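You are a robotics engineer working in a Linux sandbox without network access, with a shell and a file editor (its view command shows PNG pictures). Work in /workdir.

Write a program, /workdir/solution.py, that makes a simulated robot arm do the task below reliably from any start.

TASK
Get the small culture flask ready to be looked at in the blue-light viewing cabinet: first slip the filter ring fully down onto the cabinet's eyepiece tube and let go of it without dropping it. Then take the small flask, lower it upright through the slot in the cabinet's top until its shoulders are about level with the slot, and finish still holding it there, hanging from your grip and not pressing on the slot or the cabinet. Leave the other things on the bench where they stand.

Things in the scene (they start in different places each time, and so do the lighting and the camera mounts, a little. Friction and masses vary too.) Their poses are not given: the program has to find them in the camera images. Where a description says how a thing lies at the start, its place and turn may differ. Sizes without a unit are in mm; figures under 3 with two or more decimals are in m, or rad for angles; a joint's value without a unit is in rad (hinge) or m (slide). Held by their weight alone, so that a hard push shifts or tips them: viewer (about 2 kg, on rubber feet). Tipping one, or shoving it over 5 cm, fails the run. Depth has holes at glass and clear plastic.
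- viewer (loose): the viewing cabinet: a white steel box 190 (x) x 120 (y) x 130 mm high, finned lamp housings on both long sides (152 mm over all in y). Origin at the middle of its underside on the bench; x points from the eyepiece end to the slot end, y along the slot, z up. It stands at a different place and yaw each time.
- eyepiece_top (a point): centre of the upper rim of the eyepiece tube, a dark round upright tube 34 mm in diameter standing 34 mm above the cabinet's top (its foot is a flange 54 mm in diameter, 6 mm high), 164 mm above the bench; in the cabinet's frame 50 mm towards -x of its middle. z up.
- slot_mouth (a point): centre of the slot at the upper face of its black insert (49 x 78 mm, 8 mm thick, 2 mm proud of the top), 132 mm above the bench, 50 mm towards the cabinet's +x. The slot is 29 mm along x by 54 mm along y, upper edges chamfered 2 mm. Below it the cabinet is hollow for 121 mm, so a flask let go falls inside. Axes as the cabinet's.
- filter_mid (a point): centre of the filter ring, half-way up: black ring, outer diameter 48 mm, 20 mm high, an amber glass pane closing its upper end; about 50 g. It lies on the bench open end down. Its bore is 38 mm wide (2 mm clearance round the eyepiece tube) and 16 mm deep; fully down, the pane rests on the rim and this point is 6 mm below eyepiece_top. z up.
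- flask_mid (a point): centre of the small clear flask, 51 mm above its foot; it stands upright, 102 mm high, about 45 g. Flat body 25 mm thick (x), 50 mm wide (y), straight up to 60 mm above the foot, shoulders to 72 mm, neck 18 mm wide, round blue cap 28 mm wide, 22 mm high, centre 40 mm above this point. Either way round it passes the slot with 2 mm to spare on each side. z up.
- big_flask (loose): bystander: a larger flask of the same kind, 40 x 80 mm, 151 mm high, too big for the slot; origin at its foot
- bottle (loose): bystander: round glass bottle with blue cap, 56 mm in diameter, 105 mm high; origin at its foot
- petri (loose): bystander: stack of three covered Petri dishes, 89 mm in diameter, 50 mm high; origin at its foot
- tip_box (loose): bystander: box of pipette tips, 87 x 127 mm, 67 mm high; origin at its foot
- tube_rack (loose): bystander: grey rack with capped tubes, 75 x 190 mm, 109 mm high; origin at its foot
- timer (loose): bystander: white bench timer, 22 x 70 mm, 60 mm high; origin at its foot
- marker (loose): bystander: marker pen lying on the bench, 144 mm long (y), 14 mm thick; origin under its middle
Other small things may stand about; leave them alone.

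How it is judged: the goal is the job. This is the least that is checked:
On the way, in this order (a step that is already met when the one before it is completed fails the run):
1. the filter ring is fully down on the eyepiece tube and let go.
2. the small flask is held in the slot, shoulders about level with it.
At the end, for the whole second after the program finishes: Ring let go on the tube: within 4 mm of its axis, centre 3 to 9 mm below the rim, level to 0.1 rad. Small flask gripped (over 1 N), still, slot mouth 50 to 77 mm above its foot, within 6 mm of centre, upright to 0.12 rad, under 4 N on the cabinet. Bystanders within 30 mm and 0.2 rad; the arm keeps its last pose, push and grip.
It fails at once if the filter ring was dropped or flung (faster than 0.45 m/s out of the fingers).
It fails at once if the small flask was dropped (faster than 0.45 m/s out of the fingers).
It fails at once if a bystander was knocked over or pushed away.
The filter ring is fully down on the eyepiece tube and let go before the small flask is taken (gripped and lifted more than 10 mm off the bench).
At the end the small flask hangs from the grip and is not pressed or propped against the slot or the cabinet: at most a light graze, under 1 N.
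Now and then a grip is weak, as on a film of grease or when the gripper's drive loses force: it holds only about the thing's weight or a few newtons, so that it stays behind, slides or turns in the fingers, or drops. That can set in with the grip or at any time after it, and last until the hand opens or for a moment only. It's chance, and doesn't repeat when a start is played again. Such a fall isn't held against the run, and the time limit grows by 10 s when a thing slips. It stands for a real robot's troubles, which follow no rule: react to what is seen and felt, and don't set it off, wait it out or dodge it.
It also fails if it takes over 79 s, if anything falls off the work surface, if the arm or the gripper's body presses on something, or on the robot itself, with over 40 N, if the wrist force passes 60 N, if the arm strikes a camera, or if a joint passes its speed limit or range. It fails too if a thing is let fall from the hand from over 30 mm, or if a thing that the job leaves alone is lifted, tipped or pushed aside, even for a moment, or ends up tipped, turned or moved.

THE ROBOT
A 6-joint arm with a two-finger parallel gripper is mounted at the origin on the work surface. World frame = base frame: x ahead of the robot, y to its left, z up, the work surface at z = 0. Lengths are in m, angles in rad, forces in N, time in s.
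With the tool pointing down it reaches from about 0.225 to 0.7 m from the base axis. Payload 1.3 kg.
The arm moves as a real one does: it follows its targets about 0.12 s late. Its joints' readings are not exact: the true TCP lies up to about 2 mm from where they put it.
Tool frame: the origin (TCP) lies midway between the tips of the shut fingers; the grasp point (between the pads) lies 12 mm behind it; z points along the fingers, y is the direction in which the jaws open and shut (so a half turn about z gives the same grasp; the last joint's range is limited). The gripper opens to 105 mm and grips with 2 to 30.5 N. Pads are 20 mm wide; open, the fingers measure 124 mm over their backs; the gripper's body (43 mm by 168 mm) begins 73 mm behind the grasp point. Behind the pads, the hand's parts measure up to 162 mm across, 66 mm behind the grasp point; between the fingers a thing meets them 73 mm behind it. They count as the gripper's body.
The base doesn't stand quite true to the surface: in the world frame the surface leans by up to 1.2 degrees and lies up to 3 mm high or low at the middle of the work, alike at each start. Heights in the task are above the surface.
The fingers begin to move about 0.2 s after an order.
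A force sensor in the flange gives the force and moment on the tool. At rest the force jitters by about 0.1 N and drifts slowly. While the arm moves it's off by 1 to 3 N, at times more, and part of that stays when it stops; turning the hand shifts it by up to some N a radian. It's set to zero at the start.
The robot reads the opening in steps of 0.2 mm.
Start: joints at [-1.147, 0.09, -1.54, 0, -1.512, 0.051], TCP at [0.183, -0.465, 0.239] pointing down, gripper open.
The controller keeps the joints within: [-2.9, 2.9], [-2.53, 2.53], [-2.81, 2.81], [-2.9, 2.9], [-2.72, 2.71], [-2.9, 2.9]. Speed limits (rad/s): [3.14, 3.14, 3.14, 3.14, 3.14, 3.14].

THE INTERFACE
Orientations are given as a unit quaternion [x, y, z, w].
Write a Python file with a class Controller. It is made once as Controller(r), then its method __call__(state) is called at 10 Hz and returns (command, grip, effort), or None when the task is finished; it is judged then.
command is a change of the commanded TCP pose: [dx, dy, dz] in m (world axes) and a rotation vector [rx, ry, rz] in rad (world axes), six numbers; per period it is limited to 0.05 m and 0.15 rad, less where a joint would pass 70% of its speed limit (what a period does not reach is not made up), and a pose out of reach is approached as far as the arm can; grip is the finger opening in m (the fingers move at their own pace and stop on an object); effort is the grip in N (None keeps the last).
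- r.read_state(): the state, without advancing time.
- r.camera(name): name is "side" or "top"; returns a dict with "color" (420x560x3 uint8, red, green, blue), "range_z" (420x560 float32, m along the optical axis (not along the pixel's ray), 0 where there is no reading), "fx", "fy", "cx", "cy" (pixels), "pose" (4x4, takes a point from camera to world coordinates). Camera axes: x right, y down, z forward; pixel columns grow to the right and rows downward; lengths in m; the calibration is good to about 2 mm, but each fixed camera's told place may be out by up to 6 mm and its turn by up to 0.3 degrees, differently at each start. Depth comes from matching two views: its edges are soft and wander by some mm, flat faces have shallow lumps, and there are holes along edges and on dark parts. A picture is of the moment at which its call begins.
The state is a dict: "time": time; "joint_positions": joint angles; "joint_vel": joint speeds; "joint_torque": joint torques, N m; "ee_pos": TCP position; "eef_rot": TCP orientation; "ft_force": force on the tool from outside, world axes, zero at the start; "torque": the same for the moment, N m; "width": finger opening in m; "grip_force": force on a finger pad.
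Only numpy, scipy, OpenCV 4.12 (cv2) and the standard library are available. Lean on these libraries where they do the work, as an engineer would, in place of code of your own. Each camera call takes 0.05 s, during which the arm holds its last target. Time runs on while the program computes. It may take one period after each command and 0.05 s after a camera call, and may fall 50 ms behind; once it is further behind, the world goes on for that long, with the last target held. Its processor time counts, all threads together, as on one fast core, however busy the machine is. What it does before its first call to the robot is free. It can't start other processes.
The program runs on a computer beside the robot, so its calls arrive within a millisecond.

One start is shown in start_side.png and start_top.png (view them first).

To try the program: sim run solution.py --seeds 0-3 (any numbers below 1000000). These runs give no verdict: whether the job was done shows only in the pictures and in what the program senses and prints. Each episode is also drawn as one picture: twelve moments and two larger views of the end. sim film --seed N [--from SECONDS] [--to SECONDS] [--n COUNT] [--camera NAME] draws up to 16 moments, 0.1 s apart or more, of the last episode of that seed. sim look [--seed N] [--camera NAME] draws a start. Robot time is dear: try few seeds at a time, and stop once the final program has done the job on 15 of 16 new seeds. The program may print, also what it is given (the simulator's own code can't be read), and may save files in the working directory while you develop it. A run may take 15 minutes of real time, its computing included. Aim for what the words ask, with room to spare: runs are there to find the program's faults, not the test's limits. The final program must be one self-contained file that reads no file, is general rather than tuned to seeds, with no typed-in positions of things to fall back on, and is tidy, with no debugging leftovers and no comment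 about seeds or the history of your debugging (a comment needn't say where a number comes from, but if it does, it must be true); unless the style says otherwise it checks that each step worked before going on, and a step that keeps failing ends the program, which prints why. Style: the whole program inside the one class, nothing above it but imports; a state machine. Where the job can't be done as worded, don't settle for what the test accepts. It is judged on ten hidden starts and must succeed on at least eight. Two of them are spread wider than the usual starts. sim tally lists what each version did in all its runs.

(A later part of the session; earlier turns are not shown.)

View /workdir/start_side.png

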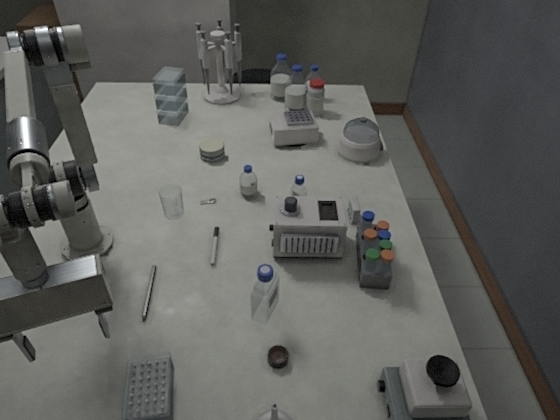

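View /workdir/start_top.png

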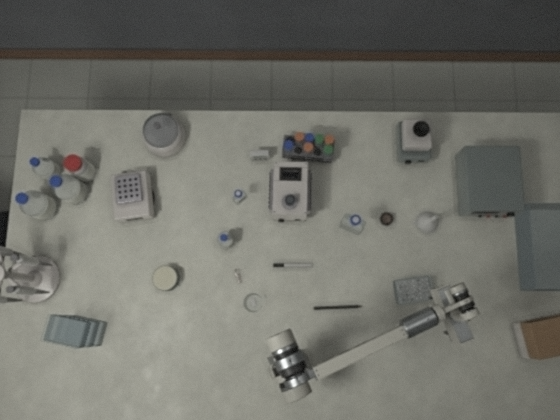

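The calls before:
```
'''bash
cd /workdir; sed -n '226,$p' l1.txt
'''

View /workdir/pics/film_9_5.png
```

```text
23.30 toring [489.3 -89.3 213.8] [-6.7 49.1  7.3] [-4.12  0.24 -1.6 ] [-2.8  6.6  4.2] 89.9 0.0
23.40 toring [ 492.1 -113.3  212.5] [-6.5 47.4  7.3] [ 0.2  -0.89  0.45] [-1.5  3.9  2.2] 89.9 0.0
23.50 toring [ 494.8 -136.7  211.2] [-6.3 44.8  7.2] [-0.68  2.14 -0.1 ] [-2.2  2.1 -0.3] 89.9 0.0
23.60 toring [ 497.5 -159.1  209.9] [-5.8 41.2  7.1] [-3.76 -1.11 -0.21] [-3.   1.4  0.6] 89.9 0.0
23.70 toring [ 500.2 -180.1  208.7] [-5.  36.6  6.8] [-2.03 -0.05 -1.76] [ 0.1 -0.8 -1.5] 89.9 0.0
23.80 toring [ 502.6 -199.1  207.7] [-4.2 31.   6.6] [ 0.31 -0.53 -2.31] [-3.4 -2.8 -1.9] 89.9 0.0
23.90 toring [ 504.5 -215.6  206.7] [-3.5 24.7  6.2] [0.16 1.31 0.15] [ 0.8 -6.1 -2.3] 89.9 0.0
24.00 toring [ 506.1 -229.4  205.9] [-2.6 17.4  5.7] [ 0.09 -0.28  0.8 ] [ 1.  -7.2 -2. ] 89.9 0.0
24.10 toring [ 507.3 -239.9  205.2] [-1.7  9.1  5.2] [ 1.13 -0.95  0.05] [ 0.7 -4.4 -2.2] 89.9 0.0
24.20 toring [ 508.2 -246.5  204. ] [-0.8  2.5  5.5] [ 0.52 -0.17 -0.09] [-0.9 -7.1 -3.2] 89.9 0.0
24.30 toring [ 508.8 -249.2  202.5] [-0.2 -0.2  8.4] [1.22 0.32 0.34] [-0.2 -8.3 -3.3] 89.9 0.0
24.40 toring [ 509.1 -249.6  200.9] [ 0.1 -0.6 13.6] [ 1.05  0.6  -0.07] [ 2.9 -4.6 -1.9] 89.9 0.0
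24.50 toring [ 510.7 -250.3  198.6] [ 1.7 -1.3 20.2] [ 1.14 -0.12  0.05] [ 0.4 -6.5 -1.1] 89.9 0.0
24.60 toring [ 510.5 -250.2  191.3] [ 1.5 -1.2 23.7] [ 0.83 -0.23  0.31] [-0.6 -7.7 -3.8] 89.9 0.0
24.70 toring [ 509.9 -250.   181.2] [ 0.9 -1.  25.9] [ 0.92  0.19 -0.16] [ 1.2 -6.8 -1.8] 89.9 0.0
24.80 toring [ 509.6 -249.8  169.9] [ 0.6 -0.8 28. ] [ 1.33  0.12 -0.4 ] [ 0.  -8.8 -3.8] 89.9 0.0
24.90 toring [ 509.4 -249.7  157.5] [ 0.4 -0.7 29.8] [ 1.16 -0.7   1.35] [ 0.9 -7.8 -3.3] 89.9 0.0
25.00 toring [ 509.4 -249.7  144.1] [ 0.4 -0.7 31.1] [ 0.83 -0.18  0.37] [ 1.5 -7.8 -1.4] 89.9 0.0
25.10 toring [ 509.3 -249.7  129.8] [ 0.3 -0.7 31.8] [ 2.2  -0.65  0.72] [ -0.2 -10.2  -3.7] 89.9 0.0
25.20 toring [ 509.3 -249.7  115.1] [ 0.3 -0.7 31.8] [ 2.39 -0.53  0.1 ] [-0.1 -8.  -2.5] 89.9 0.0
25.30 toring [ 509.3 -249.6  100.2] [ 0.3 -0.6 31.2] [ 1.98 -0.1   0.01] [ 1.9 -8.  -2.5] 89.9 0.0
25.40 toring [ 509.2 -249.6   85.5] [ 0.2 -0.6 29.9] [0.69 0.28 0.74] [-0.2 -7.9 -2.6] 89.9 0.0
25.50 toring [ 509.2 -249.6   71.3] [ 0.2 -0.6 27.9] [ 1.44 -0.65  0.09] [-0.1 -8.5 -3.3] 89.9 0.0
25.60 toring [ 509.2 -249.6   57.9] [ 0.2 -0.6 25.3] [ 1.37  0.04 -0.48] [-0.9 -6.7 -2.5] 89.9 0.0
25.70 toring [ 509.2 -249.6   45.6] [ 0.2 -0.6 21.9] [2.1  0.58 0.37] [ 1.4 -7.4 -2.5] 89.9 0.0
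25.80 toring [ 509.2 -249.6   34.8] [ 0.2 -0.6 17.9] [ 1.65 -0.84 -0.26] [-0.5 -7.3 -3.7] 89.9 0.0
25.90 toring [ 509.2 -249.5   25.7] [ 0.2 -0.5 13.2] [ 0.48 -0.08 -0.56] [-0.7 -7.5 -2.6] 89.9 0.0
26.00 toring [ 509.1 -249.5   18.8] [ 0.1 -0.5  7.8] [ 1.16  0.04 -0.2 ] [-0.4 -7.8 -3.5] 89.9 0.0
26.10 toring [ 509.1 -249.5   14.4] [ 0.1 -0.5  3.4] [ 0.99 -0.1   0.31] [ 1.9 -9.4 -3.3] 89.9 0.0
26.20 toring [ 509.2 -249.6   12.6] [ 0.2 -0.6  1.6] [1.27 0.06 0.25] [-0.4 -9.  -4.1] 89.9 0.0
26.30 toring [ 509.4 -249.6   12.4] [ 0.4 -0.6  1.4] [ 1.29 -0.01  0.1 ] [-0.2 -8.5 -2.5] 89.9 0.0
26.40 toring [ 509.4 -249.6   12.4] [ 0.4 -0.6  1.4] [ 1.23 -0.15  0.26] [-0.5 -8.4 -4.2] 89.9 0.0
26.50 toring [ 509.4 -249.6   12.4] [ 0.4 -0.6  1.4] [ 1.58 -0.    0.21] [ 0.1 -8.  -3.2] 89.9 0.0
26.60 grip   [ 509.4 -249.6   12.4] [ 0.4 -0.6  1.4] [ 1.31 -0.16  0.16] [ 0.2 -7.8 -2.7] 89.9 0.0
27.10 grip   [ 509.4 -249.6   12.4] [ 0.4 -0.6  1.4] [ 1.12 -0.29  0.24] [ 0.2 -8.9 -2. ] 89.9 0.0
27.20 grip   [ 509.2 -249.6   12.3] [ 0.2 -0.6  1.3] [1.15 0.11 0.16] [ 0.8 -9.  -1.8] 89.9 0.0
27.30 grip   [ 509.1 -249.5   12.2] [ 0.1 -0.5  1.2] [ 0.94  0.17 -0.03] [-0.  -6.9 -3.2] 75.9 0.0
27.40 grip   [ 509.1 -249.5   12.2] [ 0.1 -0.5  1.2] [1.24 0.02 0.08] [-0.5 -7.7 -2.9] 54.2 0.0
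27.50 grip   [ 509.2 -249.6   12.2] [ 0.2 -0.6  1.2] [ 1.18 -0.1   0.04] [ 0.5 -7.3 -2.9] 46.8 20.0
27.60 grip   [ 509.2 -249.6   12.2] [ 0.2 -0.6  1.2] [ 1.32 -0.04  0.23] [ 0.3 -7.1 -2.5] 46.8 20.0
27.70 grip   [ 509.2 -249.6   12.2] [ 0.2 -0.6  1.2] [ 0.85 -0.07 -0.03] [ 0.5 -6.9 -3.2] 46.8 20.0
27.80 grip   [ 509.2 -249.6   12.2] [ 0.2 -0.6  1.2] [1.13 0.06 0.26] [-0.2 -9.3 -2.9] 46.8 20.0
27.90 grip   [ 509.2 -249.6   12.2] [ 0.2 -0.6  1.2] [1.16 0.   0.06] [-0.  -7.3 -2.8] 46.8 20.0
28.00 grip   [ 509.2 -249.6   12.2] [ 0.2 -0.6  1.2] [ 1.16 -0.17 -0.05] [ 0.5 -6.8 -1.7] 46.8 20.0
28.10 grip   [ 509.2 -249.6   12.2] [ 0.2 -0.6  1.2] [ 1.47 -0.14  0.03] [ 1.5 -7.2 -2.7] 46.8 20.0
28.20 grip   [ 509.2 -249.6   12.2] [ 0.2 -0.6  1.2] [ 1.19 -0.13  0.03] [ 0.6 -7.7 -3.3] 46.8 20.0
28.30 grip   [ 509.2 -249.6   12.2] [ 0.2 -0.6  1.2] [1.24 0.05 0.06] [-0.3 -7.7 -2.3] 46.8 20.0
28.40 grip   [ 509.2 -249.6   12.2] [ 0.2 -0.6  1.2] [ 1.41 -0.22 -0.2 ] [ 1.  -8.4 -1.8] 46.8 20.0
28.50 lift   [ 509.2 -249.6   12.2] [ 0.2 -0.6 -0.4] [1.27 0.11 0.15] [ 1.5 -8.2 -2.8] 46.8 20.0
28.60 lift   [ 509.2 -249.6   12.2] [ 0.2 -0.6 -4.9] [ 1.02  0.11 -0.06] [ 1.  -8.  -2.4] 46.8 20.0
28.70 lift   [ 508.5 -249.3   12.2] [ -0.5  -0.3 -12. ] [ 0.68 -0.26  0.28] [ -0.6 -14.   -2.9] 46.8 20.0
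28.80 lift   [ 506.5 -248.5   13.5] [ -2.5   0.5 -20.1] [ 0.18 -0.08 -0.95] [-2.  -7.7 -3.5] 46.8 20.0
28.90 lift   [ 505.7 -248.1   19.8] [ -3.3   0.9 -24.9] [ 0.33 -0.51 -1.7 ] [ 0.3 -5.2 -3.6] 46.8 20.0
29.00 lift   [ 507.  -248.7   31. ] [ -2.    0.3 -26.4] [ 1.22  0.19 -1.44] [ 1.1 -6.5 -3.3] 46.8 20.0
29.10 lift   [ 508.2 -249.2   43.8] [ -0.8  -0.2 -27.3] [ 1.63 -0.32 -2.08] [-1.  -6.3 -2.3] 46.8 20.0
29.20 lift   [ 508.8 -249.5   57.3] [ -0.2  -0.5 -28.3] [ 1.47 -0.84 -0.87] [-0.6 -8.6 -3.6] 46.8 20.0
29.30 lift   [ 509.1 -249.6   71.4] [  0.1  -0.6 -29.1] [ 0.66 -0.24 -0.75] [ 1.3 -7.3 -2.6] 46.8 20.0
29.40 lift   [ 509.2 -249.7   86. ] [  0.2  -0.7 -29.4] [ 1.56 -1.02 -1.31] [-1.7 -8.5 -3.3] 46.8 20.0
29.50 lift   [ 509.3 -249.7  100.9] [  0.3  -0.7 -29. ] [ 0.99  0.87 -0.92] [-0.8 -5.2 -3. ] 46.8 20.0
29.60 lift   [ 509.3 -249.7  115.7] [  0.3  -0.7 -27.8] [ 1.83 -0.31  0.17] [ 1.2 -5.9 -1.2] 46.8 20.0
29.70 lift   [ 509.4 -249.8  130.2] [  0.4  -0.8 -26. ] [ 0.88  0.48 -1.19] [-0.4 -7.8 -4.7] 46.8 20.0
29.80 lift   [ 509.4 -249.8  144. ] [  0.4  -0.8 -23.4] [-0.21  0.4  -1.47] [-0.5 -6.  -2.9] 46.8 20.0
29.90 lift   [ 509.4 -249.8  156.6] [  0.4  -0.8 -20.1] [ 0.63 -0.4   0.12] [ 0.1 -6.5 -3. ] 46.8 20.0
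30.00 lift   [ 509.4 -249.8  167.8] [  0.4  -0.8 -16. ] [2.19 0.4  0.39] [-0.7 -9.6 -3.9] 46.8 20.0
30.10 lift   [ 509.4 -249.8  177.2] [  0.4  -0.8 -11.2] [1.29 0.9  0.42] [-0.7 -6.8 -2.4] 46.8 20.0
30.20 lift   [ 509.4 -249.8  184.4] [ 0.4 -0.8 -5.6] [ 0.93  0.32 -0.15] [-0.4 -8.1 -2.9] 46.8 20.0
30.30 lift   [ 509.4 -249.8  189. ] [ 0.6 -3.  -0.9] [ 1.42  0.01 -0.2 ] [ 2.3 -6.6 -2.7] 46.8 20.0
30.40 lift   [ 509.1 -249.7  190.9] [ 1.2 -9.4  1.2] [ 1.16  0.46 -0.93] [ 0.1 -8.4 -3.3] 46.8 20.0
30.50 lift   [ 509.4 -248.8  192.7] [  2.6 -18.6   3.2] [ 1.32 -0.59 -0.26] [ -4.9 -10.   -3.7] 46.8 20.0
30.60 lift   [ 508.6 -242.8  193.2] [  3.4 -26.1   4.2] [1.49 0.05 1.02] [-3.6 -7.1 -3.4] 46.8 20.0
30.70 lift   [ 507.3 -232.2  192. ] [  4.  -31.9   3.4] [ 1.93  0.43 -0.16] [-3.6 -6.7 -3.2] 46.8 20.0
30.80 lift   [ 505.6 -218.3  190.9] [  4.5 -36.8   2.9] [ 1.39 -0.37  1.2 ] [-3.8 -7.3 -3.4] 46.8 20.0
30.90 lift   [ 503.7 -201.8  190.2] [  5.1 -41.    2.8] [ 1.12 -0.3  -0.35] [-3.5 -9.  -3.1] 46.8 20.0
31.00 lift   [ 501.5 -183.   189.6] [  5.5 -44.6   2.9] [ 0.53 -0.31  0.75] [-1.  -9.4 -4.2] 46.8 20.0
31.10 lift   [ 499.2 -162.4  189.1] [  5.9 -47.4   3. ] [ 0.77 -0.51 -0.56] [-3.6 -6.5 -4.3] 46.8 20.0
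31.20 lift   [ 496.6 -140.2  188.4] [  6.1 -49.3   3.1] [ 1.44 -1.82 -1.2 ] [-1.5 -7.2 -4.3] 46.8 20.0
31.30 lift   [ 493.8 -117.   187.8] [  6.3 -50.4   3.2] [ 3.02 -1.68  0.12] [-0.1 -7.9 -4.1] 46.8 20.0
31.40 lift   [491.  -93.  187.1] [  6.2 -50.5   3.2] [ 2.08 -0.32 -1.42] [-3.1 -8.1 -2.9] 46.8 20.0
31.50 lift   [488.1 -68.8 186.5] [  6.1 -49.7   3.2] [ 1.81 -0.11 -0.81] [-1.8 -8.1 -3.1] 46.8 20.0
31.60 lift   [485.3 -44.8 185.8] [  5.9 -48.    3.2] [-0.2  -0.53 -1.09] [-0.9 -7.  -2.7] 46.8 20.0
31.70 lift   [482.5 -21.4 185.1] [  5.5 -45.4   3.2] [ 1.69 -0.72 -2.02] [-0.9 -6.3 -3.3] 46.8 20.0
31.80 lift   [479.8   0.9 184.5] [  5.1 -41.8   3.1] [ 0.81 -0.08 -1.07] [-0.8 -6.3 -3.4] 46.8 20.0
31.90 lift   [477.3  21.8 183.9] [  4.5 -37.4   3. ] [ 1.89 -0.02 -0.49] [ 0.4 -7.6 -3.3] 46.8 20.0
32.00 lift   [475.   40.7 183.4] [  3.8 -32.    2.8] [ 2.68 -0.41 -0.14] [ 0.3 -6.8 -4.2] 46.8 20.0
32.10 lift   [473.   57.3 182.9] [  3.  -25.6   2.7] [ 0.47 -0.47 -1.48] [-0.6 -9.7 -4. ] 46.8 20.0
32.20 lift   [471.3  70.9 182.8] [  2.  -18.3   2.8] [ 1.91  0.35 -1.13] [ 2.6 -8.8 -3.3] 46.8 20.0
32.30 lift   [469.9  81.1 182.8] [  0.9 -10.4   2.8] [ 1.83  0.78 -0.31] [ 0.7 -6.1 -4.5] 46.8 20.0
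32.40 lift   [468.8  87.6 182.8] [-0.2 -3.9  2.8] [ 1.09  0.11 -0.94] [ 1.4 -7.7 -3.7] 46.8 20.0
32.50 lift   [468.3  90.2 182.3] [-0.7 -1.3  2.3] [ 1.41 -0.15 -0.27] [-0.3 -7.7 -3.4] 46.8 20.0
32.60 lift   [468.2  90.5 181.3] [-0.8 -1.   1.3] [ 1.21 -0.28 -0.15] [-1.6 -8.3 -4. ] 46.8 20.0
32.70 lift   [468.2  90.6 180.7] [-0.8 -0.9  0.7] [ 1.16 -0.29 -0.5 ] [-0.6 -8.2 -3.1] 46.8 20.0
32.80 lift   [468.6  90.6 180.9] [-0.4 -0.9  0.9] [ 1.57 -0.11 -0.93] [-1.2 -5.6 -4.2] 46.8 20.0
32.90 rot    [468.9  90.7 181.1] [-0.1 -0.8  1.1] [ 1.14 -0.38 -0.7 ] [-1.4 -7.1 -3.9] 46.8 20.0
33.40 rot    [469.3  90.8 181.3] [ 0.3 -0.7  1.3] [ 1.13 -0.73 -0.51] [-0.1 -7.9 -2.9] 46.8 20.0
33.50 rot    [469.3  90.9 181.3] [ 0.3 -0.6  1.3] [ 0.68 -0.16 -0.68] [-0.9 -6.3 -2.5] 46.8 20.0
33.60 rot    [469.3  91.  181.3] [ 0.3 -0.5  1.3] [ 1.62 -0.01 -0.18] [-0.7 -4.7 -1.8] 46.8 20.0
33.70 rot    [469.4  91.  181.3] [ 0.4 -0.5  1.3] [ 1.52 -0.28 -0.35] [-2.1 -4.3 -3.2] 46.8 20.0
33.80 rot    [469.5  91.1 181.3] [ 0.5 -0.4  1.3] [-0.58 -2.52 -0.13] [-1.5 -2.5 -1.4] 46.8 20.0
33.90 rot    [469.6  91.1 181.3] [ 0.6 -0.4  1.3] [-0.16 -1.05 -0.93] [-0.8 -1.5 -0.9] 46.8 20.0
34.00 rot    [469.7  91.1 181.3] [ 0.7 -0.4  1.3] [-0.81 -0.9   0.81] [-2.9  2.   1.3] 46.8 20.0
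34.10 rot    [469.7  91.1 181.3] [ 0.7 -0.4  1.3] [-0.95  0.17 -0.57] [-1.8  3.3  1.9] 46.8 20.0
34.20 rot    [469.8  91.1 181.3] [ 0.8 -0.4  1.3] [-0.76 -0.63  0.14] [-4.4  4.   2.4] 46.8 20.0
34.30 rot    [469.8  91.1 181.3] [ 0.8 -0.4  1.3] [-0.83 -0.71 -0.33] [-5.2  6.7  3.2] 46.8 20.0
34.40 rot    [469.8  91.1 181.3] [ 0.8 -0.4  1.3] [-1.1  -0.74 -0.65] [-5.2  5.3  3.5] 46.8 20.0
34.50 rot    [469.8  91.1 181.3] [ 0.8 -0.4  1.3] [-1.02 -0.74 -0.57] [-6.2  7.   3.6] 46.8 20.0
34.60 rot    [469.8  91.1 181.3] [ 0.8 -0.4  1.3] [-0.89 -0.74 -0.55] [-7.1  6.3  2.6] 46.8 20.0
34.70 rot    [469.8  91.1 181.3] [ 0.8 -0.4  1.3] [-0.99 -0.71 -0.5 ] [-6.   6.2  4.3] 46.8 20.0
35.20 rot    [469.5  91.1 180.9] [ 0.5 -0.4  0.9] [-1.02 -0.75 -1.09] [-5.8  5.8  2.8] 46.8 20.0
35.30 rot    [469.3  91.  180.7] [ 0.3 -0.5  0.7] [-0.89 -1.   -0.59] [-5.5  6.6  2.8] 46.8 20.0
35.40 rot    [469.3  91.  180.8] [ 0.3 -0.5  0.8] [-1.25 -0.43  0.33] [-4.5  6.4  4.3] 46.8 20.0
35.50 rot    [469.3  91.  180.9] [ 0.3 -0.5  0.9] [-0.72 -1.41 -1.06] [-6.7  6.5  5.7] 46.8 20.0
35.60 rot    [469.3  91.1 180.9] [ 0.3 -0.4  0.9] [-2.75 -1.89 -0.82] [-10.7   8.8   6.4] 46.8 20.0
35.70 rot    [469.3  91.2 180.9] [ 0.3 -0.3  0.9] [-1.85 -2.11  0.46] [-10.1  11.    9.2] 46.8 20.0
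35.80 rot    [469.2  91.3 180.9] [ 0.2 -0.2  0.9] [-1.27 -2.2  -1.13] [-14.6  11.4  11.8] 46.8 20.0
35.90 rot    [469.2  91.3 180.9] [ 0.2 -0.2  0.9] [-1.01 -2.01 -0.59] [-15.6   8.4  10.8] 46.8 20.0
36.00 rot    [469.2  91.4 180.9] [ 0.2 -0.1  0.9] [-1.98 -3.08 -0.52] [-18.9  10.3  12.9] 46.8 20.0
36.10 rot    [469.2  91.4 180.9] [ 0.2 -0.1  0.9] [-1.27 -2.53 -0.76] [-16.6  11.5  13.9] 46.8 20.0
36.20 rot    [469.2  91.4 181. ] [ 0.2 -0.1  1. ] [-1.58 -2.68 -0.4 ] [-16.4   9.1  12.3] 46.8 20.0
36.30 rot    [469.2  91.5 181.1] [ 0.2 -0.   1.1] [-1.68 -2.53 -0.6 ] [-15.7  10.3  12.4] 46.8 20.0
36.40 rot    [469.1  91.5 181.2] [ 0.1 -0.   1.2] [-1.74 -2.66 -0.5 ] [-16.2  10.8  12.1] 46.8 20.0
```

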